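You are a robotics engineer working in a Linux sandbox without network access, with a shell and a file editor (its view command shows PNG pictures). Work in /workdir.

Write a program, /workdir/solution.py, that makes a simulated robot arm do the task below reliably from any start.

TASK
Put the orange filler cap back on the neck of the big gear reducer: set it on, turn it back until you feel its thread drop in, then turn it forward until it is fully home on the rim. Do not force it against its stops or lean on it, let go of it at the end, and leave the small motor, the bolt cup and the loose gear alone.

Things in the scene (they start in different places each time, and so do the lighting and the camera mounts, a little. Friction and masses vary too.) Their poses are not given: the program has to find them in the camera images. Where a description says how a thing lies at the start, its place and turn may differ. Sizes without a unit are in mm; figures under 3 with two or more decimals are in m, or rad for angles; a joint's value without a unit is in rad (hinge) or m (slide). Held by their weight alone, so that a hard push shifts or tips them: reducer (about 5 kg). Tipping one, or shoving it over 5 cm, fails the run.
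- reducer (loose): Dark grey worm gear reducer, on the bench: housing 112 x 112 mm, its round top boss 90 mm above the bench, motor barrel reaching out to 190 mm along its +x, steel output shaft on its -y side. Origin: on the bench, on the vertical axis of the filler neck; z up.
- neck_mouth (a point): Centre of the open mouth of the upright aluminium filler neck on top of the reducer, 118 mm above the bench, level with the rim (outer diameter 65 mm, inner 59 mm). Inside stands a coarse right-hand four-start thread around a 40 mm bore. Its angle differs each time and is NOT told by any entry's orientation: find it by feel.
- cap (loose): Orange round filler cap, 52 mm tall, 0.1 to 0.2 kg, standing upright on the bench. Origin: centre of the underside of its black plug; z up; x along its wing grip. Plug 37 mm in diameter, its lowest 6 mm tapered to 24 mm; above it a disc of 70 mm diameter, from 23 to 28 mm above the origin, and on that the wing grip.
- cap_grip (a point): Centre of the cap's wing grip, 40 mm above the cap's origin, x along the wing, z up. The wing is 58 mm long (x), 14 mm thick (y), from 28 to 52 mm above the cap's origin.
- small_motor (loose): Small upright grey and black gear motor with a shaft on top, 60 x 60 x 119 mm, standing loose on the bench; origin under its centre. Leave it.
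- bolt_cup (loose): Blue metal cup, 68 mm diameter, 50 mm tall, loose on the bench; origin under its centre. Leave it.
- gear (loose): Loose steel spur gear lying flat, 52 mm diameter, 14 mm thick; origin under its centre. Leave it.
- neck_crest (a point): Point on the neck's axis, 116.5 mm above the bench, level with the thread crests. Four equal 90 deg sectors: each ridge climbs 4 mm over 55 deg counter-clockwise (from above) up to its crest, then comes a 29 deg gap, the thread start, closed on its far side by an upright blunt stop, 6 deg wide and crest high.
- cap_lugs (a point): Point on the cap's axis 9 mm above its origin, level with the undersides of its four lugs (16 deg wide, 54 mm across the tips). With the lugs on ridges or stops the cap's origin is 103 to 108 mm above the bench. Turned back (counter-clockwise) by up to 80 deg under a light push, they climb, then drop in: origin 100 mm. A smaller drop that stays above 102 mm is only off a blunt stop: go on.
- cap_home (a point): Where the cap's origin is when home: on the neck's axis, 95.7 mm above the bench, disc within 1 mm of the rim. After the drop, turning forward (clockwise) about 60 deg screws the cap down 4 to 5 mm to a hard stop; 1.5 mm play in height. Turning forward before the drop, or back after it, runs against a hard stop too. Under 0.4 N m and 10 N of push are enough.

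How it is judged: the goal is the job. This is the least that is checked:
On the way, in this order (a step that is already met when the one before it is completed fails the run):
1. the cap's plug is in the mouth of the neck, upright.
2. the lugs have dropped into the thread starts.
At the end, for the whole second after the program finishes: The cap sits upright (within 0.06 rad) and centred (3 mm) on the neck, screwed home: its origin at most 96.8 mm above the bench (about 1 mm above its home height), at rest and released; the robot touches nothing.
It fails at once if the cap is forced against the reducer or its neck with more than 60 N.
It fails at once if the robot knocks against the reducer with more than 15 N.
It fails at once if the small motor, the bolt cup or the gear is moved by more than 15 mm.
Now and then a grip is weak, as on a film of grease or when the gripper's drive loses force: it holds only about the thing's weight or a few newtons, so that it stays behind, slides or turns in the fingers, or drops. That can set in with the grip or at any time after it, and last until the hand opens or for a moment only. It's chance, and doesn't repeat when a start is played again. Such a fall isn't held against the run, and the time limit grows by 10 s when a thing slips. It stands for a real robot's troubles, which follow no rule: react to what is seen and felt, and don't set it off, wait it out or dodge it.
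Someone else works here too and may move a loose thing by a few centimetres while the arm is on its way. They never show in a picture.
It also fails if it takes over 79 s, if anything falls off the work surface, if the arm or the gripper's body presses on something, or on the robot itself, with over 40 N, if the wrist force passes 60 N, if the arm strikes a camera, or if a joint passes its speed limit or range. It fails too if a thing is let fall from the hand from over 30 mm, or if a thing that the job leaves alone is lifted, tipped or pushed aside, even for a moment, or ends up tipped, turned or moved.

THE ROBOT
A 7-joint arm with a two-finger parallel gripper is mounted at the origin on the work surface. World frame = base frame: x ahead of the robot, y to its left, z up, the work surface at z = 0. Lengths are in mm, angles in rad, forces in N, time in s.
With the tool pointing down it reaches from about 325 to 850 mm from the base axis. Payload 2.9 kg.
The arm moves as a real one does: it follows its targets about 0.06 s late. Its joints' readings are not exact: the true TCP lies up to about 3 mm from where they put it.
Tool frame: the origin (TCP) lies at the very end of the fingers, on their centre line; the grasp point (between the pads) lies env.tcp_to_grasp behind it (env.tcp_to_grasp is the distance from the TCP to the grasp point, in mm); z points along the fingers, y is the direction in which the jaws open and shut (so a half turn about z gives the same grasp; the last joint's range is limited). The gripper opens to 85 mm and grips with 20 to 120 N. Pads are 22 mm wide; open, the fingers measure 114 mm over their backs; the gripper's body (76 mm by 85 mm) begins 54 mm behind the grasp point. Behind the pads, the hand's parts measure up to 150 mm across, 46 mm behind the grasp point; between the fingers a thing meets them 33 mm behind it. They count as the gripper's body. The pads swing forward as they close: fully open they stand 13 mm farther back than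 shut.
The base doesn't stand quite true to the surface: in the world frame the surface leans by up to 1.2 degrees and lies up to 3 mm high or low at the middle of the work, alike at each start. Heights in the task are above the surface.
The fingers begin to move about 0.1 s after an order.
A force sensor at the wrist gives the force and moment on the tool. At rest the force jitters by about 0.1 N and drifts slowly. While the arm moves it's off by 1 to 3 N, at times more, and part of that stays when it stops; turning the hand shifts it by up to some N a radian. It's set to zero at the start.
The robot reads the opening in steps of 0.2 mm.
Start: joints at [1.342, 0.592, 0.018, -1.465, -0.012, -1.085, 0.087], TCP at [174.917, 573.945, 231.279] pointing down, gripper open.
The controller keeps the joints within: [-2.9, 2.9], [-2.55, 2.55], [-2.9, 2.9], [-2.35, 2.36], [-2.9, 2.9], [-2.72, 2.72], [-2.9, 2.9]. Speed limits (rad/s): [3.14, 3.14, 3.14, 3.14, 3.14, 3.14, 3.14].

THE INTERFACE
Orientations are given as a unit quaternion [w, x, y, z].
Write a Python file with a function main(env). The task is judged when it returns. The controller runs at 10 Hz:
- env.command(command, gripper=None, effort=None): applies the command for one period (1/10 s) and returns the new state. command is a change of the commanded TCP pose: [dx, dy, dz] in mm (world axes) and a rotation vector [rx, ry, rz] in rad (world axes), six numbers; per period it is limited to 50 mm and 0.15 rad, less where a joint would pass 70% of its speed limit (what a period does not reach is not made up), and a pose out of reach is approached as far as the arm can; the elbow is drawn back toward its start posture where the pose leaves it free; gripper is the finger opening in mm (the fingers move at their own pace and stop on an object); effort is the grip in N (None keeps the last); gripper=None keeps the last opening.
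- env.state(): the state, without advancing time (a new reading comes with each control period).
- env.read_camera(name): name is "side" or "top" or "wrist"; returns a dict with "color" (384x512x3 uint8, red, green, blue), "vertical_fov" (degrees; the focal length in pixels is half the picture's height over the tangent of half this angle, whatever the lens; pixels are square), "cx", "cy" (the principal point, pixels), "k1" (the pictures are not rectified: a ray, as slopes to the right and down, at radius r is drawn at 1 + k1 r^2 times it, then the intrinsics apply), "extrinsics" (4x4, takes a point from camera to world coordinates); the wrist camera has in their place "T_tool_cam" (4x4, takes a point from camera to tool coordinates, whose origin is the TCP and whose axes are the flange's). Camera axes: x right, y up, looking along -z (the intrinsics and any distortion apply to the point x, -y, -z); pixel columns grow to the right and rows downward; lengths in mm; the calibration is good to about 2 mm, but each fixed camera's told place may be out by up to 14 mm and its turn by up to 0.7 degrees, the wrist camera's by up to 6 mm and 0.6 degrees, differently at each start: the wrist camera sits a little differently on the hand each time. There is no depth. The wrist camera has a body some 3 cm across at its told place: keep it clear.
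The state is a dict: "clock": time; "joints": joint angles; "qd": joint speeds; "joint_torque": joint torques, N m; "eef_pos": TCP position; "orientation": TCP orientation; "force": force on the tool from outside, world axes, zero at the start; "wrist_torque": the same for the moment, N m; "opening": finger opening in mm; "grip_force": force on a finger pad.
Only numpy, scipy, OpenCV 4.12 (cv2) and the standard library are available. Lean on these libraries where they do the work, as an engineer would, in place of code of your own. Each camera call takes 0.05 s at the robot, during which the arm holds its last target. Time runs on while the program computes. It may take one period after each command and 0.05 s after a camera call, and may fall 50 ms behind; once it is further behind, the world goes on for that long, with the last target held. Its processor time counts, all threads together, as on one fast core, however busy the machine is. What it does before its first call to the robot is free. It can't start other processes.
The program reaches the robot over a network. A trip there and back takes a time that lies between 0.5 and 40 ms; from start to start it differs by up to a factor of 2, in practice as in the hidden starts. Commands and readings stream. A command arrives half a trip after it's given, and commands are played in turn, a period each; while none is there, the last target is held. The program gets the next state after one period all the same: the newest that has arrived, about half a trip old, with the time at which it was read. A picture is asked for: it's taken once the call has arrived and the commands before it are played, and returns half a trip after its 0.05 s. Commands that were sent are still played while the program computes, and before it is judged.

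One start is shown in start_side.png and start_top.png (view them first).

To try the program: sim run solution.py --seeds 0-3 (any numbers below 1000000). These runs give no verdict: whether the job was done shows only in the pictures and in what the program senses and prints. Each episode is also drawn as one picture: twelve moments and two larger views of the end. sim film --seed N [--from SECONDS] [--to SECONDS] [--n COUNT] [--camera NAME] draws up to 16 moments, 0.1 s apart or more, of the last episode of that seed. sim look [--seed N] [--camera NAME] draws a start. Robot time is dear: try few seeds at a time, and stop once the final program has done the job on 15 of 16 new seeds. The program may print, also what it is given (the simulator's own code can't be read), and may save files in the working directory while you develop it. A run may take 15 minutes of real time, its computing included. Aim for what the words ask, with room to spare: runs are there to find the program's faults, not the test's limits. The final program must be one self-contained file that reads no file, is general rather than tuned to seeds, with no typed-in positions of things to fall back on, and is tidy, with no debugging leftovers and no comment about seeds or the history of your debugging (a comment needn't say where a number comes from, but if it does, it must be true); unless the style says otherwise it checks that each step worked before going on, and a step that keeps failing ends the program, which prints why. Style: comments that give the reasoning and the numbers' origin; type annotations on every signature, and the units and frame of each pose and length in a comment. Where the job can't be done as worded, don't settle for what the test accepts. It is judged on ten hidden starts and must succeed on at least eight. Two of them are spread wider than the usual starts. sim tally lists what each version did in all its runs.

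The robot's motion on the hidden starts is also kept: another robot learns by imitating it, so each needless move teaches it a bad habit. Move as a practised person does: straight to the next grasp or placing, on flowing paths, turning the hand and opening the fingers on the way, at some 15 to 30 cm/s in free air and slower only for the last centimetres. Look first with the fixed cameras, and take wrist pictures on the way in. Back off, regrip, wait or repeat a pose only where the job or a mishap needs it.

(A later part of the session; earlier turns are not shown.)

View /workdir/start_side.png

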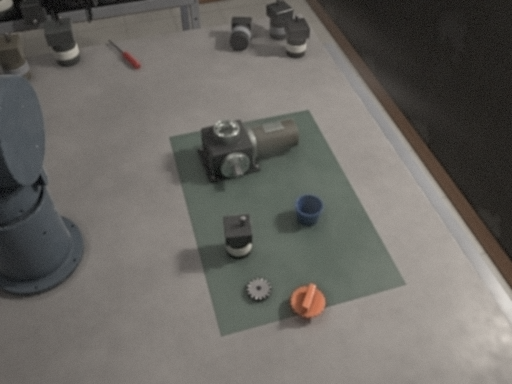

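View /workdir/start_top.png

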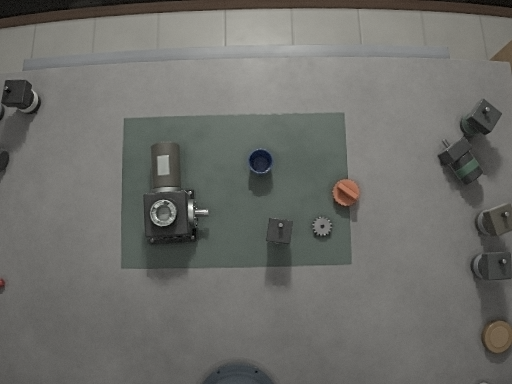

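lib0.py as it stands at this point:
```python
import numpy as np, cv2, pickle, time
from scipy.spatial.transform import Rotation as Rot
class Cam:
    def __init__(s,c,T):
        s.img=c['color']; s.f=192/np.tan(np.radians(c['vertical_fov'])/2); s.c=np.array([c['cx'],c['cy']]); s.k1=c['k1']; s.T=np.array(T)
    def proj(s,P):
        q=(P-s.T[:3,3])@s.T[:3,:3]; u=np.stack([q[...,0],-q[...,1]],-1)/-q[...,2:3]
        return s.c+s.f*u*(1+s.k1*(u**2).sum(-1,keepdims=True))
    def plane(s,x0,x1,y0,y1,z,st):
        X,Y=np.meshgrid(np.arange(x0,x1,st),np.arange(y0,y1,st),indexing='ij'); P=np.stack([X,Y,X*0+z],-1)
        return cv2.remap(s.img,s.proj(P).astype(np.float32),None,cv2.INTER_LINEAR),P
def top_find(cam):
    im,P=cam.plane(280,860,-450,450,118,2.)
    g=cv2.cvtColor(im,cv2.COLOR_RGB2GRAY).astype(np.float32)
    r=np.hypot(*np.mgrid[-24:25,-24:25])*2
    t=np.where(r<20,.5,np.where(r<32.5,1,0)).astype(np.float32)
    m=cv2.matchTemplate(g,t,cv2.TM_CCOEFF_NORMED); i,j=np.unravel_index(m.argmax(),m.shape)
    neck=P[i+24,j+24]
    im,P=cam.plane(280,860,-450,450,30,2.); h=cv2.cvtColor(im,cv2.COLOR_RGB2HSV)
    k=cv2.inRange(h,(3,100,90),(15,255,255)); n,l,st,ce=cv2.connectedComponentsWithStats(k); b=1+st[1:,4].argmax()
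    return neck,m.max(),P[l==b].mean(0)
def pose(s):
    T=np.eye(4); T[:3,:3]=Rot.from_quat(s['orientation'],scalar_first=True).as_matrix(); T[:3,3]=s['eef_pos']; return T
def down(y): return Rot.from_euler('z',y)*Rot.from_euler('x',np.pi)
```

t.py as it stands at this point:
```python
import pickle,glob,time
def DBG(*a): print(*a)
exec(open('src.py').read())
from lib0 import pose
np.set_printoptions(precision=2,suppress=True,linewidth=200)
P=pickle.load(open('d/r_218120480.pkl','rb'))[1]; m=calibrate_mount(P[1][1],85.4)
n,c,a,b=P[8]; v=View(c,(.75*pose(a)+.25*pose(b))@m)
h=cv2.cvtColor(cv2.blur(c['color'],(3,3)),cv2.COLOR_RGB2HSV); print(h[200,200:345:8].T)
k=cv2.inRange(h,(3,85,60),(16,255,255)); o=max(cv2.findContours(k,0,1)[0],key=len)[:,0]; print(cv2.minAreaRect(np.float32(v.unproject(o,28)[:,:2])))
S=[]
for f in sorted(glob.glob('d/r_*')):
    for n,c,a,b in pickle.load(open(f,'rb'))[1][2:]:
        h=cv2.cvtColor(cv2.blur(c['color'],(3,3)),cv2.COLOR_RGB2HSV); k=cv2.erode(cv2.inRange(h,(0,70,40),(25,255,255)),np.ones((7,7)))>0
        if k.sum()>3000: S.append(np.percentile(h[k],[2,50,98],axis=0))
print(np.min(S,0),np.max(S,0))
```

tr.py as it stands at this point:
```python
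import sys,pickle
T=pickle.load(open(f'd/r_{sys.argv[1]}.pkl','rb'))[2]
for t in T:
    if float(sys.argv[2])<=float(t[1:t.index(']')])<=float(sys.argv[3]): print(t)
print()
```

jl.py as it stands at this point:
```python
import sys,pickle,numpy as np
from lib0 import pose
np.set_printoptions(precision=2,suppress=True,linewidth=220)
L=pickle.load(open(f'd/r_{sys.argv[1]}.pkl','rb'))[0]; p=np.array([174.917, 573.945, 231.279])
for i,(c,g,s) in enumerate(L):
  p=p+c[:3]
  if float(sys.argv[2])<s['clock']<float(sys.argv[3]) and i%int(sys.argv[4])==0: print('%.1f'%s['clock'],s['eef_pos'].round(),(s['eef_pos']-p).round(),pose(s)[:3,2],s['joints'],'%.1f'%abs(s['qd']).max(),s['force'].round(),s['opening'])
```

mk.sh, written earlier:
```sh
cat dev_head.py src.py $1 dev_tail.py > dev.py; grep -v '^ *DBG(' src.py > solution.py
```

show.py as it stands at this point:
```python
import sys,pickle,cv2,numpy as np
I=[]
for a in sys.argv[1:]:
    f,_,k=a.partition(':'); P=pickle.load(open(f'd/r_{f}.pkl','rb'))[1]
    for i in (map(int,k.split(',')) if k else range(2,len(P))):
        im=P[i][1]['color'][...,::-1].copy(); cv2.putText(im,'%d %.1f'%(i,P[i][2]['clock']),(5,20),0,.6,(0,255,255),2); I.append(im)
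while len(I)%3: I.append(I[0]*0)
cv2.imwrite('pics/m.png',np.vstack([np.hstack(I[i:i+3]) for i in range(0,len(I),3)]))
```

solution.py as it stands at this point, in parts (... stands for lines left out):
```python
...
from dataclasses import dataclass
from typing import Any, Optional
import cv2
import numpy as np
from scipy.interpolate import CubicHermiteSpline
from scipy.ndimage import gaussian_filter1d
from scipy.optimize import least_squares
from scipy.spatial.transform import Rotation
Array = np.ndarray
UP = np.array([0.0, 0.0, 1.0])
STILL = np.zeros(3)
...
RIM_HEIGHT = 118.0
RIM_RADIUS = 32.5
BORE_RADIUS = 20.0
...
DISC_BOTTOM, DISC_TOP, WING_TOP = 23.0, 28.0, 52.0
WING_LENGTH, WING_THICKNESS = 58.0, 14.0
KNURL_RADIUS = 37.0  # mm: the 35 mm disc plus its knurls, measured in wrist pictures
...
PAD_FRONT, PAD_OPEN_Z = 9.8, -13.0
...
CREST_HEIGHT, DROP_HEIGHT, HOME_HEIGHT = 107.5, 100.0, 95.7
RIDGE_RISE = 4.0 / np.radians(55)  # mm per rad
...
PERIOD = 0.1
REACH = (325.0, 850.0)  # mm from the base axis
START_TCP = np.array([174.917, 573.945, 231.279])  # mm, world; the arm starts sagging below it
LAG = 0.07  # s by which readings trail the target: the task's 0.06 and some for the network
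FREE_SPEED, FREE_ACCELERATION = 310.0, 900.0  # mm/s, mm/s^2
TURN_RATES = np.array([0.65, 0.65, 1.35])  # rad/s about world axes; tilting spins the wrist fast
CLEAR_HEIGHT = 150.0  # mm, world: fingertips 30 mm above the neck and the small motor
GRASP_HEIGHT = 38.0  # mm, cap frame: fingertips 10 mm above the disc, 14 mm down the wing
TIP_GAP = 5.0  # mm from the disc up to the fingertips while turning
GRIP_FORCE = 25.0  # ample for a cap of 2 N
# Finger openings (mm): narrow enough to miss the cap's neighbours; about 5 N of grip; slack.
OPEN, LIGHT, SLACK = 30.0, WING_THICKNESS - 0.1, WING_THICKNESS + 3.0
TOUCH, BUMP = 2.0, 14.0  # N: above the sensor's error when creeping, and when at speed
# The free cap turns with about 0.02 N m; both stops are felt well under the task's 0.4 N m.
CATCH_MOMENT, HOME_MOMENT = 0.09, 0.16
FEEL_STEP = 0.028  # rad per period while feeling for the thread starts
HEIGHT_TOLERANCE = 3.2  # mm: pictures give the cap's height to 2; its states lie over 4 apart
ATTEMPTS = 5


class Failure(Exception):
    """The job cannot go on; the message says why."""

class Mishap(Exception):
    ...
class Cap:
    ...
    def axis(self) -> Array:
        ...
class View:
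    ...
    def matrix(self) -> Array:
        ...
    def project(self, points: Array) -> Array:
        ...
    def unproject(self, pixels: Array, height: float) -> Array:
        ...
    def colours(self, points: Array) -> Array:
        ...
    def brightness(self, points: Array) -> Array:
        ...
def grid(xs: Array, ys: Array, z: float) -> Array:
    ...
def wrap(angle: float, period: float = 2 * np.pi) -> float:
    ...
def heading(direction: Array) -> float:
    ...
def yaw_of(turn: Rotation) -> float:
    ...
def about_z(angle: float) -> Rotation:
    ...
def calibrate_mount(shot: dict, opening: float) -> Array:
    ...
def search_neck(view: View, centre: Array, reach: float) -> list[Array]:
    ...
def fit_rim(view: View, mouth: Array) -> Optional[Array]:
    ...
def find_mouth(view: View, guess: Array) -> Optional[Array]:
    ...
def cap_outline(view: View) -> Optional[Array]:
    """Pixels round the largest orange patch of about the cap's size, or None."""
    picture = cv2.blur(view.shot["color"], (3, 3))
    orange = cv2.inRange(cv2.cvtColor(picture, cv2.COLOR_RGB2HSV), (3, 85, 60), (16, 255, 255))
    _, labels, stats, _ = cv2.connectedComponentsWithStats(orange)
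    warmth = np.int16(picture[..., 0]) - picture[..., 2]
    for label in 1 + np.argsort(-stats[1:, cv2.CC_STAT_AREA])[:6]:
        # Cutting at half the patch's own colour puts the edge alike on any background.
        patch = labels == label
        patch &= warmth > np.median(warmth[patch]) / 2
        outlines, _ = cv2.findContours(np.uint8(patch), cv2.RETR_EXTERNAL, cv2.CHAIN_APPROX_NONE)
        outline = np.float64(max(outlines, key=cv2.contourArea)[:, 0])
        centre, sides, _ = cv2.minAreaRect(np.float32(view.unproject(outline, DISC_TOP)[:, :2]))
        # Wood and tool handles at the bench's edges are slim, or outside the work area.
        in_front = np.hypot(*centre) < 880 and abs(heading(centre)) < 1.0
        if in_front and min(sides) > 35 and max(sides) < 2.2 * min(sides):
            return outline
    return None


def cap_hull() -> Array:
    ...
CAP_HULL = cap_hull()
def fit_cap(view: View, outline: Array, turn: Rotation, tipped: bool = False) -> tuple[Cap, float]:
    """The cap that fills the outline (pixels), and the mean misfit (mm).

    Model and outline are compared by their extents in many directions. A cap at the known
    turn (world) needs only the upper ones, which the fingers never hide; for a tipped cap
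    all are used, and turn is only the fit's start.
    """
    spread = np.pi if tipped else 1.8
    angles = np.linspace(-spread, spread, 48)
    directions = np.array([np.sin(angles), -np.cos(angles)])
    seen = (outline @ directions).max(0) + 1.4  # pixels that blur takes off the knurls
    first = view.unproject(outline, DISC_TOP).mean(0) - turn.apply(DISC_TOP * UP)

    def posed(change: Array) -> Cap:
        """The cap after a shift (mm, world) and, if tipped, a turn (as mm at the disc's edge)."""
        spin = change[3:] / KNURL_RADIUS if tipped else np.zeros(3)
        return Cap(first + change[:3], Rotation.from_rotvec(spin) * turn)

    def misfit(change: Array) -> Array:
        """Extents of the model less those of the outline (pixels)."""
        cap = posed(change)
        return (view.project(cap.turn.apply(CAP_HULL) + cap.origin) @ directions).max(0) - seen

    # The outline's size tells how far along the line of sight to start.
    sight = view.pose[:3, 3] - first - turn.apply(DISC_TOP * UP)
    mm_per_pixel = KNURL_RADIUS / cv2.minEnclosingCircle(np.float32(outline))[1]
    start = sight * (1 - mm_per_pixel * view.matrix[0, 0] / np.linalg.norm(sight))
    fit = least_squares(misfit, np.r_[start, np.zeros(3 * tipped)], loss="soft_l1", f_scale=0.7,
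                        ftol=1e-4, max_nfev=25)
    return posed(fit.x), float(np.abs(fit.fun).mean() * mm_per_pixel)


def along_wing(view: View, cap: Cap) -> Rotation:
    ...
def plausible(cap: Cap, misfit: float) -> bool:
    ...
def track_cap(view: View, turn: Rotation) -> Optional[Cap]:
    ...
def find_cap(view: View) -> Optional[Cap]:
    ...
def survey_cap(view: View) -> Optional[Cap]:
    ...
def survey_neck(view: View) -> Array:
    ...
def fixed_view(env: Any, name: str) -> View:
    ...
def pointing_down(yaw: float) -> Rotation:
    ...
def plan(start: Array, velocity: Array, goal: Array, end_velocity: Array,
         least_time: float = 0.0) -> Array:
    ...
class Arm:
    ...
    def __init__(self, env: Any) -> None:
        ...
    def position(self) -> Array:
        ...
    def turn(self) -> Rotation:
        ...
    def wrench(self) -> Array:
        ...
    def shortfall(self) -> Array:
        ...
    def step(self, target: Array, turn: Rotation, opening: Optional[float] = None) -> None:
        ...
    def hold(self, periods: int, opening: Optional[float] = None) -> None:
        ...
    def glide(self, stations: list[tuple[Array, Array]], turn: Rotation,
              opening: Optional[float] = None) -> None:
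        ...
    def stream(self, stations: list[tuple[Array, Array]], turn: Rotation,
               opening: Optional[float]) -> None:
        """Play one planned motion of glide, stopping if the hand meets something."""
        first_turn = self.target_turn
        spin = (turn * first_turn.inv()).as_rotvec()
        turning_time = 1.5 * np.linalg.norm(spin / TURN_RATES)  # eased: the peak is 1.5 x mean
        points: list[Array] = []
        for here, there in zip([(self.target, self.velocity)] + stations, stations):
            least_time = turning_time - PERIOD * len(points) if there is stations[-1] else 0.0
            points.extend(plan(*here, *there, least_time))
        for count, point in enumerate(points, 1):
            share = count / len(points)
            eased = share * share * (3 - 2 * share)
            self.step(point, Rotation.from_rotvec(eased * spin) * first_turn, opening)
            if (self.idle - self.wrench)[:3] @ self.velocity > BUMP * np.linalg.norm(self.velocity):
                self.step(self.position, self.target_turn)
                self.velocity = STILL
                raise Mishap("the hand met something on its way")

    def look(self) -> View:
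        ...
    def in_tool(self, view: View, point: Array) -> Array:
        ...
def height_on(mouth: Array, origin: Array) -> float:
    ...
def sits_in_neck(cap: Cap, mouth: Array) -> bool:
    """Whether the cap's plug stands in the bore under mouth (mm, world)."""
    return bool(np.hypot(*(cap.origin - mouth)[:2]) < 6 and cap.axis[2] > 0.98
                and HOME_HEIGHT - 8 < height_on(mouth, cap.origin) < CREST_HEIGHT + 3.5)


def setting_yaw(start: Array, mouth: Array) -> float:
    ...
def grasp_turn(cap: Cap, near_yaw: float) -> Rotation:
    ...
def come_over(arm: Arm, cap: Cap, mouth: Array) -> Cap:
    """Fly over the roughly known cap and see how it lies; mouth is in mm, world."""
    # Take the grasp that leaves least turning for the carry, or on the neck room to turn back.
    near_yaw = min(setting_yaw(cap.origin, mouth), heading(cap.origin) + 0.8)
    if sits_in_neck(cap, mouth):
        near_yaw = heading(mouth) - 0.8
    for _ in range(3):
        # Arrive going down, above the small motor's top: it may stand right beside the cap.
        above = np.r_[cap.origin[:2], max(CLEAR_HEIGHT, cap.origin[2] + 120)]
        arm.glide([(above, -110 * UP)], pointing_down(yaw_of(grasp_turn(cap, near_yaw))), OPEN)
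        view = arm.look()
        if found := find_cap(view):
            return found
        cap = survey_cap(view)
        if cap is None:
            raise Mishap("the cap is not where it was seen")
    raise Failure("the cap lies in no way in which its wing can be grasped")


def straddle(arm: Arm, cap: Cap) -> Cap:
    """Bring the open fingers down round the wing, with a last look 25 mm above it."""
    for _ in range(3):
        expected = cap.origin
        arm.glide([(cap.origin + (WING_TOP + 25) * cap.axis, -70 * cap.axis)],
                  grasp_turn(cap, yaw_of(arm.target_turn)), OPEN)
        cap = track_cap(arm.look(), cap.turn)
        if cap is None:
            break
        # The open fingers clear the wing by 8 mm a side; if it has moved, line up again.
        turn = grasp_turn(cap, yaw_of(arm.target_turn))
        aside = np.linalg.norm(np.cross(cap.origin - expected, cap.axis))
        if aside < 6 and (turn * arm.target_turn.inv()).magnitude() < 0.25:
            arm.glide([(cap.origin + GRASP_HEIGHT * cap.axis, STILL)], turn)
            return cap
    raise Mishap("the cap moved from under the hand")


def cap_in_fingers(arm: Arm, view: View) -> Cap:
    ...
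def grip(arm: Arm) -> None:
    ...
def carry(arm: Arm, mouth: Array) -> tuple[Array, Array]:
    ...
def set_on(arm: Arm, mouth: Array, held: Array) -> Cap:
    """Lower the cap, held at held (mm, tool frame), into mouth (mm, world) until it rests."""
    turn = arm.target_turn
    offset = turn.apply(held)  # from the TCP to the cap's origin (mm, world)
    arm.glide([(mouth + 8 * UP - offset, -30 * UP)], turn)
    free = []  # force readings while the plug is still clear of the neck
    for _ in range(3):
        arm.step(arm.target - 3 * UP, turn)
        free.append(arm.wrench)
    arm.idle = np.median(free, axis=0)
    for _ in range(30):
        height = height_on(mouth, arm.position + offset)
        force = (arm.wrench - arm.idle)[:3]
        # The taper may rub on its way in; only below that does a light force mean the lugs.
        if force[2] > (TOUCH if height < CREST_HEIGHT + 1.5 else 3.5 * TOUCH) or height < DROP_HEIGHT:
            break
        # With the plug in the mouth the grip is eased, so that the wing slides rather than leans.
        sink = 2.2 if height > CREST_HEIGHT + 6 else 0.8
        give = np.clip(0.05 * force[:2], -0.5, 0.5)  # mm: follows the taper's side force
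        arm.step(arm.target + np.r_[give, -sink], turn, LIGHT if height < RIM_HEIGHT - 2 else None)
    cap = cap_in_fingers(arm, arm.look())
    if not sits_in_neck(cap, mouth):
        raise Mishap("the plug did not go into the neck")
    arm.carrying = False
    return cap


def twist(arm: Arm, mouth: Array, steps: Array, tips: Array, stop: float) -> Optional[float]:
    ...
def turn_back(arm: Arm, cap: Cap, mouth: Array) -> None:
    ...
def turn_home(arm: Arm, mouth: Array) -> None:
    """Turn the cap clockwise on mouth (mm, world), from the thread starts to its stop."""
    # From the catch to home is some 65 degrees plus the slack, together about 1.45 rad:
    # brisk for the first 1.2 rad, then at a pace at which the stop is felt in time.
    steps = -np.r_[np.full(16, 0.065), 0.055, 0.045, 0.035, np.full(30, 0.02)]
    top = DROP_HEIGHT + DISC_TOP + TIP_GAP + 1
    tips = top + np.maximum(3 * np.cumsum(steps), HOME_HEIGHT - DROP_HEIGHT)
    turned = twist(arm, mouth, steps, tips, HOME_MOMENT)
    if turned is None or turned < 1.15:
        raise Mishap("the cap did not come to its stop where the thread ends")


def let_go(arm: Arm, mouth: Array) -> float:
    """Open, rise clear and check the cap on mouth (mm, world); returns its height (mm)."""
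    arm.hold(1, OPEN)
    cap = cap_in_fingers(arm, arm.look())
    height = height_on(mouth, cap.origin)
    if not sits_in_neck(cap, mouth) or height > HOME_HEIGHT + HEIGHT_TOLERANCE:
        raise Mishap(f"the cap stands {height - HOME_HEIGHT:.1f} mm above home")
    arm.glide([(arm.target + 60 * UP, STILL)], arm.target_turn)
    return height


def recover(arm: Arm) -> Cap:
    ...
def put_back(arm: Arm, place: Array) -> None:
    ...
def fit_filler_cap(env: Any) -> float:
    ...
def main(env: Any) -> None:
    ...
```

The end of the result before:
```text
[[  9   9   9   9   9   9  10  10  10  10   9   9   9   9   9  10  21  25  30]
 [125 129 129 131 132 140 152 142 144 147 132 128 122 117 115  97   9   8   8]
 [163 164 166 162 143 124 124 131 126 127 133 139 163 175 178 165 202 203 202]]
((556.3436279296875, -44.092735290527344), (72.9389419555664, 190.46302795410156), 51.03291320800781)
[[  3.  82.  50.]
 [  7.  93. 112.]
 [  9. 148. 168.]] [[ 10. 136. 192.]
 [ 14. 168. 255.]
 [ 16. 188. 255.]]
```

```bash
cd /workdir; python3 - <<'E'
s=open('src.py').read()
def R(a,b):
    global s
    assert a in s,a; s=s.replace(a,b)
def B(a,b,new):
    global s
    i=s.index(a); j=s.index(b,i); s=s[:i]+new+s[j:]
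R("(3, 85, 60), (16, 255, 255)","(2, 65, 55), (19, 255, 255)")
B("        centre, sides, _ = cv2.minAreaRect","            return outline",'''        pixel, sides, _ = cv2.minAreaRect(np.float32(outline))
        centre = view.unproject(pixel, DISC_TOP)[0]  # mm, world
        width = min(sides) * np.linalg.norm(centre - view.pose[:3, 3]) / view.matrix[0, 0]  # mm
        # Wood and tool handles at the bench's edges are slim, or outside the work area.
        in_front = np.hypot(*centre[:2]) < REACH[1] + 30 and abs(heading(centre)) < 1.0
        if in_front and width > 33 and max(sides) < 2.4 * min(sides):
''')
R('''def plan(''','''def yaw_and_tilt(turn: Rotation, place: Array) -> Array:
    """A tool orientation (world) as [tilt about x, tilt about y, yaw] (rad, world axes).

    The yaw is the one within half a turn of the bearing of the TCP's place (mm, world), so
    that blending two such triples never winds the last joint through its limit.
    """
    tilt, _ = Rotation.align_vectors(turn.apply(UP), -UP)
    yaw = heading(place) + wrap(yaw_of(tilt.inv() * turn) - heading(place))
    return np.r_[tilt.as_rotvec()[:2], yaw]


def plan(''')
R('''        first_turn = self.target_turn
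        spin = (turn * first_turn.inv()).as_rotvec()
''','''        first = yaw_and_tilt(self.target_turn, self.target)
        spin = yaw_and_tilt(turn, stations[-1][0]) - first
''')
R('''            eased = share * share * (3 - 2 * share)
            self.step(point, Rotation.from_rotvec(eased * spin) * first_turn, opening)
''','''            *tilt, yaw = first + share * share * (3 - 2 * share) * spin
            self.step(point, Rotation.from_rotvec([*tilt, 0]) * pointing_down(yaw), opening)
''')
R('''def straddle(arm: Arm, cap: Cap) -> Cap:
    """Bring the open fingers down round the wing, with a last look 25 mm above it."""
    for _ in range(3):
        expected = cap.origin
''','''def straddle(arm: Arm, cap: Cap, mouth: Array) -> Cap:
    """Bring the open fingers round the wing, looking 25 mm above it; mouth is in mm, world."""
    # The hand leans as a fallen cap does, with its body some 130 mm and the wrist joint some
    # 375 mm out along the cap's axis.
    body, wrist = cap.origin + np.outer([130, 375], cap.axis)  # mm, world
    if np.hypot(*wrist[:2]) > REACH[1] - 15:
        raise Failure("the cap lies out of reach")
    if body[2] < RIM_HEIGHT and np.hypot(*(body - mouth)[:2]) < 115:
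        raise Failure("the cap has fallen leaning toward the reducer, too close for the hand")
    for _ in range(4):
''')
R("np.cross(cap.origin - expected, cap.axis)","np.cross(cap.origin - arm.position, cap.axis)")
open('src.py','w').write(s)
E
cat > t.py <<'E'
import pickle,glob,time
LOG=[]
def DBG(*a): LOG.append(a)
exec(open('src.py').read())
from lib0 import pose
np.set_printoptions(precision=2,suppress=True,linewidth=200)
print(yaw_and_tilt(pointing_down(2),np.array([1,0,0])))
P=pickle.load(open(sorted(glob.glob('d/p0*'))[0],'rb')); T=[]
for i in range(10,58):
    c=dict(P['top']); c['color']=cv2.imread(f'looks/top_{i}.png')[...,::-1].copy(); v=View(c,c['extrinsics'])
    for q in (survey_cap(v).origin+28*UP,survey_neck(v)): T.append(cv2.getRectSubPix(c['color'],(48,48),tuple(v.project(q))))
cv2.imwrite('pics/m.png',np.vstack([np.hstack(T[i:i+16]) for i in range(0,96,16)])[...,::-1])
for f in sorted(glob.glob('d/r_217[23]*')):
    P=pickle.load(open(f,'rb'))[1]; m=calibrate_mount(P[1][1],85.4); LOG.clear()
    for n,c,a,b in P[2:8]:
        v=View(c,(.75*pose(a)+.25*pose(b))@m); track_cap(v,about_z(heading(v.pose[:3,1])))
    print(f,np.array([l[1][2] for l in LOG]),np.array([l[3] for l in LOG]))
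E
python3 t.py; for p in "17 13" "11 29"; do set -- $p; (cat hook.py; echo "DELAY=$1") > h.py; sh mk.sh h.py; sim run dev.py --seeds $2; done
```

View /workdir/pics/m.png

```text
[ 0. -0.  2.]
d/r_217269087.pkl [  1.43   0.93 149.99 108.81 103.16  98.73] [0.13 0.09 0.12 0.13 0.13 0.1 ]
d/r_217275032.pkl [  0.15   0.18 147.98 109.67 103.05  97.77] [0.13 0.13 0.11 0.1  0.12 0.09]
d/r_217302487.pkl [  0.43   0.66 149.83 109.26 103.09  98.53] [0.13 0.1  0.11 0.1  0.12 0.1 ]
d/r_217304089.pkl [ -0.02   0.09 150.68 109.07 102.25  98.31] [0.14 0.15 0.19 0.16 0.14 0.14]
d/r_217306209.pkl [  2.16   0.88 147.63 107.84 100.5   96.52] [0.32 0.29 0.17 0.14 0.12 0.13]
d/r_217308118.pkl [  4.88   3.22 149.75 108.17 102.69  97.38] [0.25 0.22 0.18 0.11 0.09 0.09]
d/r_217329175.pkl [ -1.98  -1.5  149.14 109.54 102.1   97.66] [0.09 0.1  0.19 0.14 0.11 0.1 ]
d/r_217330719.pkl [  7.07   5.61 146.3  108.45 103.53  99.14] [0.21 0.21 0.13 0.11 0.1  0.12]
seed 13: stopped at 3.51 s: the program stopped with an error, or used up its computing time (3.51 s)
  peaks (forces smoothed over 0.04 s; joint_speed as a share of its limit): {'wrist_N': 1.56, 'joint_speed': 0.35}; upsets: ['cap was moved 32 mm at 2.5 s']
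  printed:
    Traceback (most recent call last):
      File "/workdir/dev.py", line 797, in main
        try: _main(e)
             ~~~~~^^^
      File "/workdir/dev.py", line 771, in main
        height = fit_filler_cap(env)
      File "/workdir/dev.py", line 753, in fit_filler_cap
        cap = straddle(arm, come_over(arm, recover(arm) if attempt else cap, mouth))
    TypeError: straddle() missing 1 required positional argument: 'mouth'
    [3.50] cap [512.89 -21.75   0.17] 2.198 0.242
    log /workdir/d/r_218661953.pkl {'set': [0, 0, 0], 'tw': [0, 0, 0]}
seed 13 drawn, picture: /workdir/pics/film_30_13.png
1 run
seed 29: stopped at 4.30 s: the program stopped with an error, or used up its computing time (4.3 s, 0.05 s of it while the program computed)
  peaks (forces smoothed over 0.04 s; joint_speed as a share of its limit): {'wrist_N': 1.73, 'joint_speed': 0.24}
  printed:
    Traceback (most recent call last):
      File "/workdir/dev.py", line 797, in main
        try: _main(e)
             ~~~~~^^^
      File "/workdir/dev.py", line 771, in main
        height = fit_filler_cap(env)
      File "/workdir/dev.py", line 753, in fit_filler_cap
        cap = straddle(arm, come_over(arm, recover(arm) if attempt else cap, mouth))
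    TypeError: straddle() missing 1 required positional argument: 'mouth'
    [4.28] cap [ 497.   -180.25    0.36] 0.156 0.133
    log /workdir/d/r_218669531.pkl {'set': [0, 0, 0], 'tw': [0, 0, 0]}
seed 29 drawn, picture: /workdir/pics/film_31_29.png
1 run
```

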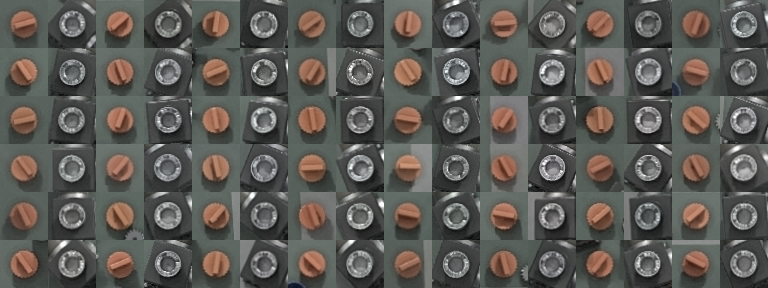

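```bash
cd /workdir; python3 - <<'E'
s=open('src.py').read()
s=s.replace("                cap = straddle(arm, come_over(arm, recover(arm) if attempt else cap, mouth))\n","                cap = come_over(arm, recover(arm) if attempt else cap, mouth)\n                cap = straddle(arm, cap, mouth)\n").replace("max(0) + 1.4  # pixels that","max(0) + 1.0  # the pixel that")
open('src.py','w').write(s)
E
for p in "17 13" "11 29"; do set -- $p; (cat hook.py; echo "DELAY=$1") > h.py; sh mk.sh h.py; sim run dev.py --seeds $2; done
cat > h.py <<'E'
# development only: the first neck sighting is 16 mm off, and the first turn back is cut short
_fm=find_mouth; _tw=twist; _n=[0,0]
def find_mouth(v,g):
    m=_fm(v,g); _n[0]+=1
    return m+[0,16,0] if _n[0]<=2 else m
def twist(arm,mouth,steps,tips,stop):
    _n[1]+=1
    return _tw(arm,mouth,steps[:6] if _n[1]==1 else steps,tips,stop)
E
sh mk.sh h.py; sim run dev.py --seeds 20
```

```text
seed 13: ran (13.73 s, 0.33 s of it while the program computed)
  peaks (forces smoothed over 0.04 s; joint_speed as a share of its limit): {'wrist_N': 5.16, 'joint_speed': 0.37}; upsets: ['cap was moved 32 mm at 2.5 s']
  printed:
    [3.50] cap [512.95 -22.44  -1.91] 2.197 0.243
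    [4.28] cap [513.3  -21.62  -0.02] 2.246 0.2
    [6.84] rim [499.26 178.54 119.56] 90 88
    [6.84] cap [513.06 116.91 149.08] 1.209 0.11
    Attempt 1, at 7.2 s: the cap slipped out of the fingers.
    [10.35] cap [ 497.67 -227.91  -88.3 ] 1.117 1.643
    [10.46] fallen [ 512.9  -232.99   14.45] [-0.9   1.32  2.62] 0.802
    [11.32] cap [ 487.57 -230.49 -105.81] 0.733 1.211
    [11.44] fallen [ 467.24 -220.95   -2.63] [ 0.97  0.85 -0.03] 0.89
    [12.32] cap [ 487.76 -230.61 -109.96] 0.643 1.25
    [12.43] fallen [ 468.19 -221.42   -2.76] [ 1.01  0.84 -0.04] 0.927
    Stopped: the cap lies in no way in which its wing can be grasped.
    log /workdir/d/r_218961004.pkl {'set': [0, 0, 0], 'tw': [0, 0, 0]}
seed 13 drawn, picture: /workdir/pics/film_32_13.png
1 run
seed 29: ran (25.24 s)
  peaks (forces smoothed over 0.04 s; joint_speed as a share of its limit): {'wrist_N': 10.03, 'joint_speed': 0.24}
  printed:
    [4.23] cap [ 496.51 -180.32   -1.76] 0.156 0.128
    [4.82] cap [ 496.51 -180.28   -1.12] 0.157 0.136
    Attempt 1, at 7.1 s: the cap slipped out of the fingers.
    [8.30] cap [478.79 -65.32   2.09] 0.625 0.145
    [9.28] cap [477.53 -65.06   1.11] 0.614 0.122
    [9.87] cap [477.75 -65.36   0.37] 0.601 0.117
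    [12.46] rim [463.71 136.66 121.42] 90 88
    [12.46] cap [471.06  63.85 145.77] 1.01 0.16
    [13.46] held [-0.11  0.07 38.11] [ 0.32 -0.27 -1.13 -0.    0.01 -0.01]
    [14.94] cap [465.08 137.69 105.94] 1.046 0.101
    [19.62] cap [463.46 137.25 101.47] 2.351 0.106
    [19.62] BACK 1.232 98.046
    [23.02] HOME 1.455
    [23.21] cap [463.21 136.98  96.53] 0.872 0.121
    The cap is home: its origin is seen 93.1 mm above the bench.
    log /workdir/d/r_219001580.pkl {'set': array([2.72, 3.14, 0.  ]), 'tw': array([1.96, 5.06, 0.29]), 'h': 101.2}
seed 29 drawn, picture: /workdir/pics/film_33_29.png
1 run
seed 20: ran (34.8 s, 0.05 s of it while the program computed)
  peaks (forces smoothed over 0.04 s; joint_speed as a share of its limit): {'wrist_N': 50.83, 'joint_speed': 0.4}; upsets: ['cap was moved 26 mm at 2.8 s']
  printed:
    [3.88] cap [477.36 -65.94  -1.12] 1.96 0.213
    [4.56] cap [478.42 -66.05   0.28] 1.967 0.125
    [6.83] rim [577.58  46.61 119.02] 90 79
    [6.83] cap [528.46 -18.29 146.14] 0.708 0.113
    [7.83] held [-1.74 -0.19 37.64] [ 0.53  0.89 -1.06  0.03  0.02  0.01]
    [8.12] cap [580.4   62.95 118.47] 0.71 0.131
    Attempt 1, at 8.1 s: the plug did not go into the neck.
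    [9.59] rim [578.56  46.26 119.86] 79 77
    [9.59] cap [564.35  -7.7  145.69] 0.706 0.174
    [10.59] held [-0.92 -0.67 36.84] [ 0.59 -0.18 -0.98  0.   -0.01  0.01]
    [10.88] cap [581.33  63.06 118.93] 0.713 0.143
    Attempt 2, at 10.9 s: the plug did not go into the neck.
    [16.05] cap [477.46 -67.01  -0.94] 0.798 0.136
    [16.63] cap [478.16 -67.2    0.38] 0.797 0.111
    [17.21] cap [478.71 -66.65   1.07] 0.801 0.09
    [19.59] rim [578.42  45.86 119.44] 83 82
    [19.59] cap [535.56   6.34 146.52] 0.815 0.137
    [20.49] held [ 1.52  0.1  37.34] [ 0.78  0.46 -1.45  0.   -0.03  0.  ]
    [21.38] cap [578.73  46.37 109.24] 0.825 0.091
    [22.16] cap [580.2   49.69 105.79] 0.935 0.142
    [22.16] BACK None 104.35
    Attempt 3, at 22.2 s: the lugs did not drop into the thread starts.
    [23.24] cap [580.5   48.77 106.32] 0.943 0.17
    [27.02] cap [582.13  49.25 107.64] -2.114 0.372
    [27.51] cap [582.09  50.23 107.74] -2.079 0.435
    [29.19] cap [578.93  45.51 101.73] -2.045 0.09
    [29.19] BACK 0.252 100.286
    [32.59] HOME 1.455
    [32.77] cap [578.17  45.7   97.72] 3.074 0.147
    The cap is home: its origin is seen 96.3 mm above the bench.
    log /workdir/d/r_219051425.pkl {'set': array([ 3.41, 29.84,  0.  ]), 'tw': array([2.48, 3.2 , 0.21]), 'h': 107.0}
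seed 20 drawn, picture: /workdir/pics/film_34_20.png
1 run
```

```bash
cd /workdir; python3 tr.py 219001580 13.9 15.6; python3 tr.py 219051425 7.8 8.2; python3 jl.py 219051425 7.6 8.6 1;  python3 jl.py 219051425 22 33 6; python3 show.py 218961004:-3,-1 219001580:7,8 219051425:-4,-5
```

View /workdir/pics/m.png

```text
[13.96] set 107.333 [-0.9  -0.28 -0.07] [-0.23  0.13 -0.17] 3.188
[14.06] set 106.258 [-1.32 -0.5  -0.34] [ 0.19  0.38 -0.09] 3.188
[14.16] set 105.566 [-1.84 -0.77 -0.23] [ 0.33  0.21 -0.18] 3.211
[14.26] set 104.846 [-2.01 -0.88 -0.15] [ 1.34  0.39 -0.05] 3.402
[14.36] set 103.861 [-2.24 -1.   -0.34] [2.59 0.82 1.08] 4.026
[14.46] set 103.006 [-2.34 -1.01 -0.39] [2.05 0.52 0.51] 4.381
[14.56] set 102.482 [-1.62 -0.52 -0.12] [-0.21  0.22 -0.42] 3.429
[14.66] set 102.248 [-0.31  0.06  0.45] [-0.2   0.42 -0.06] 3.43
[14.76] set 101.807 [-0.01  0.06  0.81] [-0.18  0.28  0.54] 3.43
[14.86] set 101.178 [0.83 0.33 0.98] [-1.24  0.62  3.14] 3.706
[14.94] cap [465.08 137.69 105.94] 1.046 0.101
[15.14] tw 63.9 138.7 [ 1.02  0.33 -0.07] [-0.15  0.12  1.01] -0.002 0.0 16.946
[15.24] tw 65.5 138.9 [1.27 0.49 1.56] [-0.74 -0.02  1.17] 0.002 0.0 16.946
[15.34] tw 67.1 138.3 [3.04 2.88 2.44] [0.2  0.62 1.64] 0.008 0.009 16.946
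[15.44] tw 68.7 135.9 [ 1.21  2.63 -0.06] [0.95 0.04 1.23] 0.002 0.222 16.946
[15.54] tw 70.3 134.0 [-1.22  0.33 -2.11] [-0.31  0.92  1.64] -0.005 0.307 16.946

[7.83] held [-1.74 -0.19 37.64] [ 0.53  0.89 -1.06  0.03  0.02  0.01]
[7.83] set 121.612 [2.76 4.67 4.61] [0.86 0.   0.  ] 27.616
[7.93] set 117.925 [1.76 1.68 3.13] [-0.69 -0.31  6.31] 28.664
[8.03] set 116.894 [ 2.33 -0.04  4.29] [-2.91  1.78 29.84] 31.708
[8.12] cap [580.4   62.95 118.47] 0.71 0.131

7.6 [577.  65. 163.] [-2.  1.  2.] [-0.  0. -1.] [ 0.34  0.73 -0.24 -1.49  0.2  -0.95 -0.76] 0.1 [ 1. -1. -2.] 13.282
7.7 [578.  69. 162.] [-1.  5.  4.] [-0.01  0.   -1.  ] [ 0.34  0.73 -0.24 -1.49  0.19 -0.95 -0.76] 0.1 [-1.  1. -1.] 13.282
7.8 [582.  68. 160.] [2. 5. 5.] [ 0.  0. -1.] [ 0.33  0.73 -0.23 -1.49  0.19 -0.94 -0.76] 0.1 [ 1.  1. -1.] 13.282
7.9 [581.  65. 157.] [2. 3. 4.] [ 0.  0. -1.] [ 0.32  0.73 -0.22 -1.5   0.18 -0.93 -0.75] 0.1 [-0.  1.  5.] 13.282
8.0 [581.  64. 156.] [3. 1. 6.] [ 0.  0. -1.] [ 0.32  0.73 -0.21 -1.5   0.18 -0.92 -0.75] 0.1 [-2.  3. 29.] 13.282
8.2 [582.  62. 154.] [ 4. -1.  5.] [ 0.01 -0.   -1.  ] [ 0.31  0.73 -0.21 -1.51  0.17 -0.92 -0.75] 0.0 [-3.  2. 41.] 13.282
8.3 [581.  61. 153.] [ 4. -2.  1.] [ 0. -0. -1.] [ 0.31  0.73 -0.2  -1.51  0.16 -0.92 -0.74] 0.1 [-4. -1. 51.] 13.282
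8.4 [581.  62. 154.] [ 4. -2. -5.] [ 0.   -0.01 -1.  ] [ 0.31  0.73 -0.2  -1.51  0.16 -0.91 -0.74] 0.1 [-3. -1. 38.] 13.282
8.5 [581.  63. 156.] [  4.  -1. -13.] [ 0. -0. -1.] [ 0.31  0.72 -0.19 -1.52  0.15 -0.92 -0.73] 0.1 [ 1. -1. -2.] 13.282
22.3 [580.  46. 143.] [ 0.  0. -1.] [-0.  0. -1.] [ 0.15  0.67  0.01 -1.61 -0.01 -0.87 -0.91] 0.0 [-0.  0. -0.] 16.945999999999998
22.9 [577.  44. 192.] [ -1.  -1. -13.] [ 0. -0. -1.] [ 0.15  0.6   0.01 -1.58 -0.01 -0.96 -0.91] 0.4 [0. 0. 0.] 29.999000000000002
23.5 [579.  47. 236.] [1. 0. 2.] [ 0.01  0.   -1.  ] [ 0.16  0.55  0.01 -1.52 -0.   -1.06 -0.88] 0.3 [0. 1. 0.] 29.999000000000002
24.1 [579.  46. 249.] [1. 0. 1.] [ 0.  0. -1.] [ 0.21  0.56 -0.07 -1.48  0.04 -1.1  -0.53] 0.8 [ 1. -0.  0.] 29.999000000000002
24.7 [579.  47. 269.] [0. 0. 0.] [ 0.  0. -1.] [ 0.27  0.59 -0.19 -1.41  0.11 -1.15  0.08] 1.2 [ 1. -0.  0.] 29.999000000000002
25.3 [580.  48. 285.] [0. 0. 1.] [ 0.  0. -1.] [ 0.34  0.62 -0.3  -1.34  0.19 -1.21  0.81] 1.2 [ 2. -1. -0.] 29.999000000000002
25.9 [580.  49. 288.] [0. 1. 3.] [ 0.  0. -1.] [ 0.38  0.65 -0.38 -1.31  0.25 -1.23  1.51] 1.0 [ 1. -1.  1.] 29.999000000000002
26.5 [583.  50. 270.] [ 2.  2. 12.] [ 0.  0. -1.] [ 0.39  0.68 -0.41 -1.31  0.27 -1.2   2.01] 0.6 [ 1. -1.  1.] 29.999000000000002
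27.2 [582.  49. 211.] [ 1.  0. 11.] [ 0.  0. -1.] [ 0.36  0.72 -0.35 -1.41  0.26 -1.06  2.15] 0.3 [ 0. -3.  0.] 29.999000000000002
27.9 [582.  50. 153.] [-0.  0.  4.] [-0.  0. -1.] [ 0.31  0.75 -0.25 -1.49  0.21 -0.93  2.09] 0.2 [ 0. -1. -1.] 29.999000000000002
28.5 [579.  45. 144.] [-1. -1.  1.] [-0. -0. -1.] [ 0.27  0.73 -0.18 -1.53  0.15 -0.89  2.03] 0.2 [ 0. -2.  0.] 16.945999999999998
29.1 [579.  46. 142.] [0. 0. 0.] [ 0.  0. -1.] [ 0.23  0.71 -0.11 -1.56  0.1  -0.88  1.92] 0.4 [ 2. -0. -1.] 16.945999999999998
29.8 [577.  44. 135.] [-4. -4.  3.] [-0. -0. -1.] [ 0.26  0.74 -0.17 -1.55  0.15 -0.87  2.26] 0.6 [-0. -2. -0.] 16.945999999999998
30.4 [579.  45. 134.] [-1. -3.  3.] [ 0.01  0.   -1.  ] [ 0.29  0.76 -0.22 -1.53  0.2  -0.87  2.61] 0.6 [-0. -2.  1.] 16.945999999999998
31.0 [579.  44. 134.] [ 2. -4.  4.] [ 0.01  0.   -1.  ] [ 0.37  0.82 -0.38 -1.47  0.36 -0.9   2.87] 0.6 [-1. -1.  0.] 16.945999999999998
31.6 [578.  47. 131.] [ 0. -0.  0.] [ 0.  0. -1.] [ 0.47  0.94 -0.6  -1.39  0.58 -0.99  2.89] 0.3 [-1. -1.  0.] 16.945999999999998
32.2 [579.  46. 131.] [ 0.  0. -0.] [ 0. -0. -1.] [ 0.52  1.05 -0.78 -1.33  0.76 -1.07  2.89] 0.3 [-1. -1.  0.] 16.945999999999998
32.9 [578.  46. 129.] [-0.  0. -6.] [-0. -0. -1.] [ 0.54  1.12 -0.9  -1.3   0.89 -1.13  2.86] 0.0 [-0. -1. -0.] 29.999000000000002
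```

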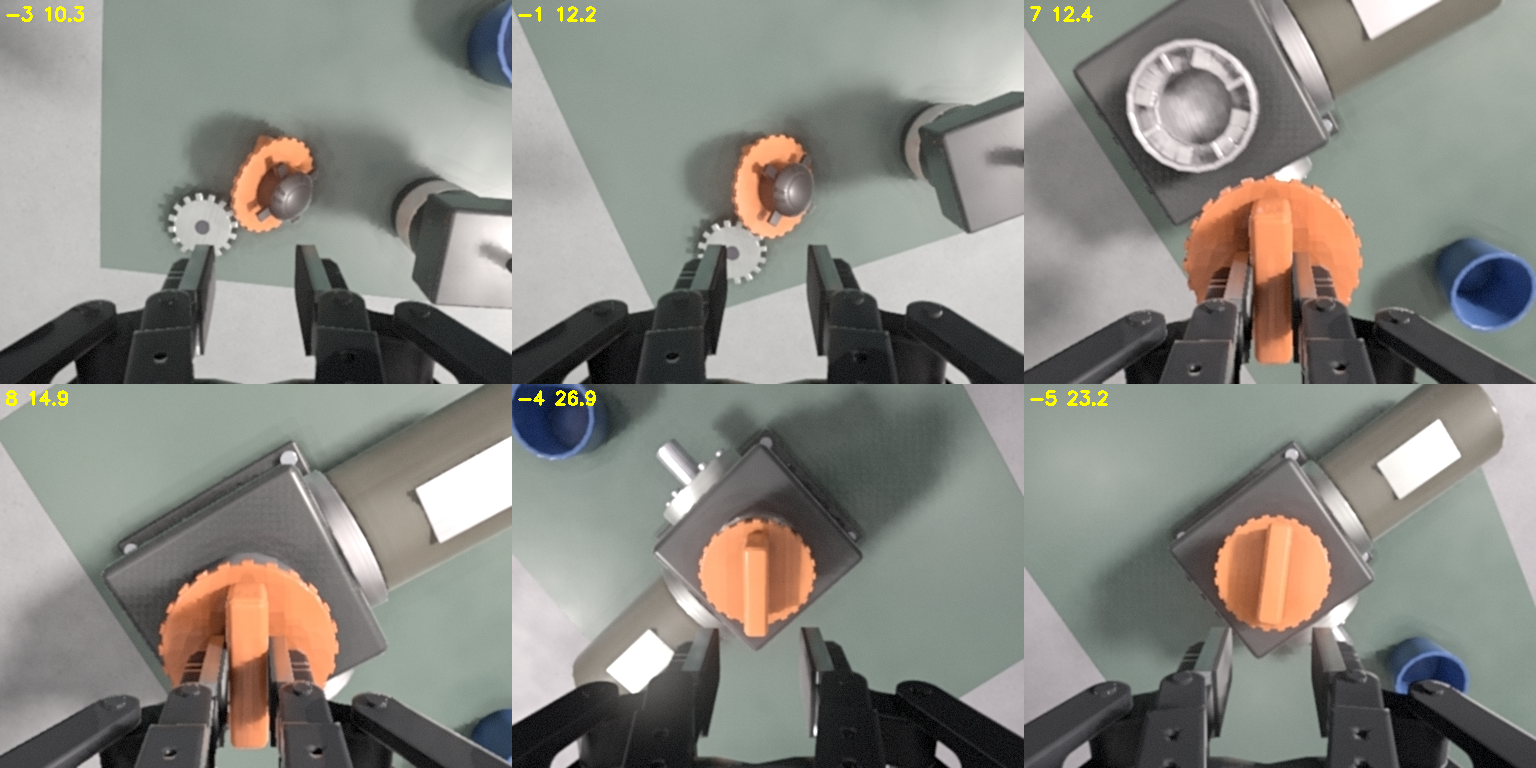

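```bash
cd /workdir; python3 - <<'E'
s=open('src.py').read()
def R(a,b):
    global s
    assert a in s,a; s=s.replace(a,b)
def B(a,b,new):
    global s
    i=s.index(a); j=s.index(b,i); s=s[:i]+new+s[j:]
R("near_yaw = heading(mouth) - 0.8","near_yaw = heading(mouth) - 0.3")
R("or on the neck room to turn back.","or on the neck room both ways.")
R("        arm.glide([(above, -110 * UP)], pointing_down(yaw_of","        speed = min(110.0, 2 * np.linalg.norm(above - arm.target))  # mm/s\n        arm.glide([(above, -speed * UP)], pointing_down(yaw_of")
R("HEIGHT_TOLERANCE = 3.2  # mm: pictures give the cap's height to 2; its states lie over 4 apart","HEIGHT_TOLERANCE = 4.0  # mm: pictures give the cap's height to 3; its states lie over 4 apart")
R("turned < 1.15:","turned < 1.32:")
B("    free = []","    cap = cap_in_fingers(arm, arm.look())\n    if not sits",'''    free = []  # readings while the plug is still clear of the neck
    for count in range(36):
        height = height_on(mouth, arm.position + offset)
        force = (arm.wrench - arm.idle)[:3]
        DBG("set", height, arm.position - arm.target, force, arm.state["grip_force"])
        if force[2] > BLOCKED:
            arm.step(arm.position + 3 * UP, turn)
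            break
        # The taper may rub on its way in; only below that does a light force mean the lugs.
        if (force[2] > TOUCH and height < CREST_HEIGHT + 1.5) or height < DROP_HEIGHT:
            break
        if 0 < count <= 3:
            free.append(arm.wrench)
            arm.idle = np.median(free, axis=0)
        # With the plug in the mouth the grip is eased, so that the wing slides rather than leans.
        sink = 2.4 if height > CREST_HEIGHT + 6 else 0.8  # mm
        give = np.clip(0.05 * force[:2], -0.5, 0.5)  # mm: follows the taper's side force
        arm.step(arm.target + np.r_[give, -sink], turn, LIGHT if height < RIM_HEIGHT - 2 else None)
''')
R("TOUCH, BUMP = 2.0, 14.0  # N: above the sensor's error when creeping, and when at speed","# Forces above the sensor's error when creeping, the plug's rubbing, and the error at speed.\nTOUCH, BLOCKED, BUMP = 2.0, 7.0, 14.0")
R("        if force[2] > BLOCKED:\n            arm.step(arm.position + 3 * UP, turn)\n            break\n","")
R("        if 0 < count <= 3:","        if force[2] > BLOCKED:\n            arm.step(arm.position + 3 * UP, turn)\n            break\n        if 0 < count <= 3:")
R("CREST_HEIGHT + 3.5)","CREST_HEIGHT + HEIGHT_TOLERANCE)")
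open('src.py','w').write(s)
E
for p in "9 26" "10 42" "12 37" "8 33"; do set -- $p; (cat hook.py; echo "DELAY=$1") > h.py; sh mk.sh h.py; sim run dev.py --seeds $2; done
```

```text
seed 26: ran (23.62 s, 0.2 s of it while the program computed)
  peaks (forces smoothed over 0.04 s; joint_speed as a share of its limit): {'wrist_N': 7.62, 'joint_speed': 0.5}
  printed:
    [3.59] cap [428.15 -79.8   -1.02] 1.793 0.231
    [4.17] cap [427.81 -79.47  -1.22] 1.793 0.144
    Attempt 1, at 6.3 s: the cap slipped out of the fingers.
    [7.13] cap [424.06 -89.48  -7.7 ] 0.985 2.646
    [7.25] fallen [434.58 -71.05 -19.32] [ 0.06  0.68 -2.07] 0.61
    [8.22] cap [430.53 -80.96   9.42] 1.045 1.761
    [8.30] fallen [443.62 -59.36   1.3 ] [-3.12  0.76 -2.12] 0.255
    [10.17] cap [446.68 -53.65   5.59] 1.088 0.137
    [10.73] cap [446.33 -54.26   5.9 ] 1.1 0.132
    [13.40] rim [530.85  92.64 120.41] 90 89
    [13.40] cap [481.18  37.45 148.03] 0.969 0.133
    [15.68] cap [530.75  92.69 108.11] 0.981 0.115
    [18.34] cap [530.37  89.6  101.46] 1.633 0.109
    [18.34] BACK 0.672 99.048
    [21.44] HOME 1.395
    [21.61] cap [530.02  92.04  96.76] 0.238 0.097
    The cap is home: its origin is seen 94.4 mm above the bench.
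    log /workdir/d/r_219114840.pkl {'set': array([1.37, 2.64, 0.  ]), 'tw': array([2.8 , 8.02, 0.17]), 'h': 105.2}
seed 26 drawn, picture: /workdir/pics/film_35_26.png
1 run
seed 42: ran (11.72 s, 0.56 s of it while the program computed)
  peaks (forces smoothed over 0.04 s; joint_speed as a share of its limit): {'wrist_N': 2.74, 'joint_speed': 0.39}
  printed:
    [3.62] cap [424.31 -57.28  -1.52] 0.494 0.149
    [4.21] cap [425.35 -57.58  -0.03] 0.5 0.143
    Attempt 1, at 6.4 s: the cap slipped out of the fingers.
    [7.49] cap [ 538.29 -113.66  -44.47] 1.159 1.519
    [7.61] fallen [ 559.6  -120.71   -0.87] [2.36 0.92 2.29] 0.56
    [8.79] cap [ 534.76 -102.55 -121.99] 0.713 1.192
    [8.96] fallen [ 560.78 -114.92   -2.24] [1.8  0.92 2.45] 0.863
    [9.74] cap [ 533.57 -109.09 -113.2 ] 0.902 1.041
    [9.88] fallen [ 558.95 -120.04   -1.54] [-0.93  0.95  2.31] 0.823
    [10.26] cap [ 533.51 -109.48 -117.16] 0.963 1.088
    [10.40] fallen [ 560.24 -117.81   -2.22] [1.92 0.94 2.41] 0.819
    Stopped: the cap lies in no way in which its wing can be grasped.
    log /workdir/d/r_219136806.pkl {'set': [0, 0, 0], 'tw': [0, 0, 0]}
seed 42 drawn, picture: /workdir/pics/film_36_42.png
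1 run
seed 37: ran (25.8 s, 0.29 s of it while the program computed)
  peaks (forces smoothed over 0.04 s; joint_speed as a share of its limit): {'wrist_N': 13.3, 'joint_speed': 0.37}
  printed:
    [3.48] cap [454.16 -21.16  -0.8 ] 1.597 0.139
    [4.07] cap [454.6  -21.71  -0.23] 1.615 0.128
    Attempt 1, at 6.5 s: the cap slipped out of the fingers.
    [7.45] cap [ 325.83  132.8  -171.84] 1.204 1.482
    [7.57] fallen [417.83 135.8    2.68] [-1.51  0.75  2.74] 0.371
    [8.64] cap [ 390.52  136.48 -102.05] 1.215 1.148
    [8.77] fallen [420.54 136.38   5.6 ] [-1.53  0.77  2.76] 0.286
    [10.65] cap [423.51 135.53   7.85] 1.22 0.109
    [13.63] rim [569.08 210.73 121.19] 90 90
    [13.63] cap [507.52 187.66 143.81] 0.333 0.115
    [16.12] cap [569.43 210.54 107.01] 0.332 0.109
    [20.20] cap [568.6  210.18 102.99] 1.263 0.154
    [20.20] BACK 1.064 99.797
    [23.60] HOME 1.455
    [23.77] cap [568.58 210.57  98.09] 0.092 0.104
    The cap is home: its origin is seen 94.9 mm above the bench.
    log /workdir/d/r_219180206.pkl {'set': array([2.08, 6.06, 0.  ]), 'tw': array([5.  , 5.89, 0.27]), 'h': 103.0}
seed 37 drawn, picture: /workdir/pics/film_37_37.png
1 run
seed 33: ran (27.06 s, 0.28 s of it while the program computed)
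  peaks (forces smoothed over 0.04 s; joint_speed as a share of its limit): {'wrist_N': 17.83, 'joint_speed': 0.3}; upsets: ['cap was moved 18 mm at 3.5 s']
  printed:
    [4.05] cap [ 441.41 -158.85   -3.81] 0.826 0.13
    [4.72] cap [ 441.06 -159.04   -2.99] 0.804 0.148
    Attempt 1, at 6.7 s: the cap slipped out of the fingers.
    [7.59] cap [ 459.93 -170.25 -167.88] 1.186 1.246
    [7.72] fallen [ 483.19 -158.      5.88] [2.39 1.23 2.11] 1.211
    [8.59] cap [ 469.36 -139.49  -95.11] 1.191 1.128
    [8.69] fallen [ 455.93 -124.36    5.96] [ 1.6   0.79 -0.4 ] 0.211
    [10.66] cap [ 454.46 -124.38    9.07] 1.21 0.123
    [13.73] rim [611.28 221.67 121.04] 90 90
    [13.73] cap [581.91 161.17 148.23] 0.994 0.146
    [15.70] cap [611.12 221.98 110.36] 1.015 0.116
    [21.47] cap [611.27 220.06 102.93] 2.679 0.175
    [21.47] BACK 1.54 99.895
    [24.87] HOME 1.455
    [25.04] cap [611.25 220.42  98.28] 1.174 0.119
    The cap is home: its origin is seen 95.2 mm above the bench.
    log /workdir/d/r_219229223.pkl {'set': array([1.45, 2.94, 0.  ]), 'tw': array([3.99, 6.59, 0.29]), 'h': 106.4}
seed 33 drawn, picture: /workdir/pics/film_38_33.png
1 run
```

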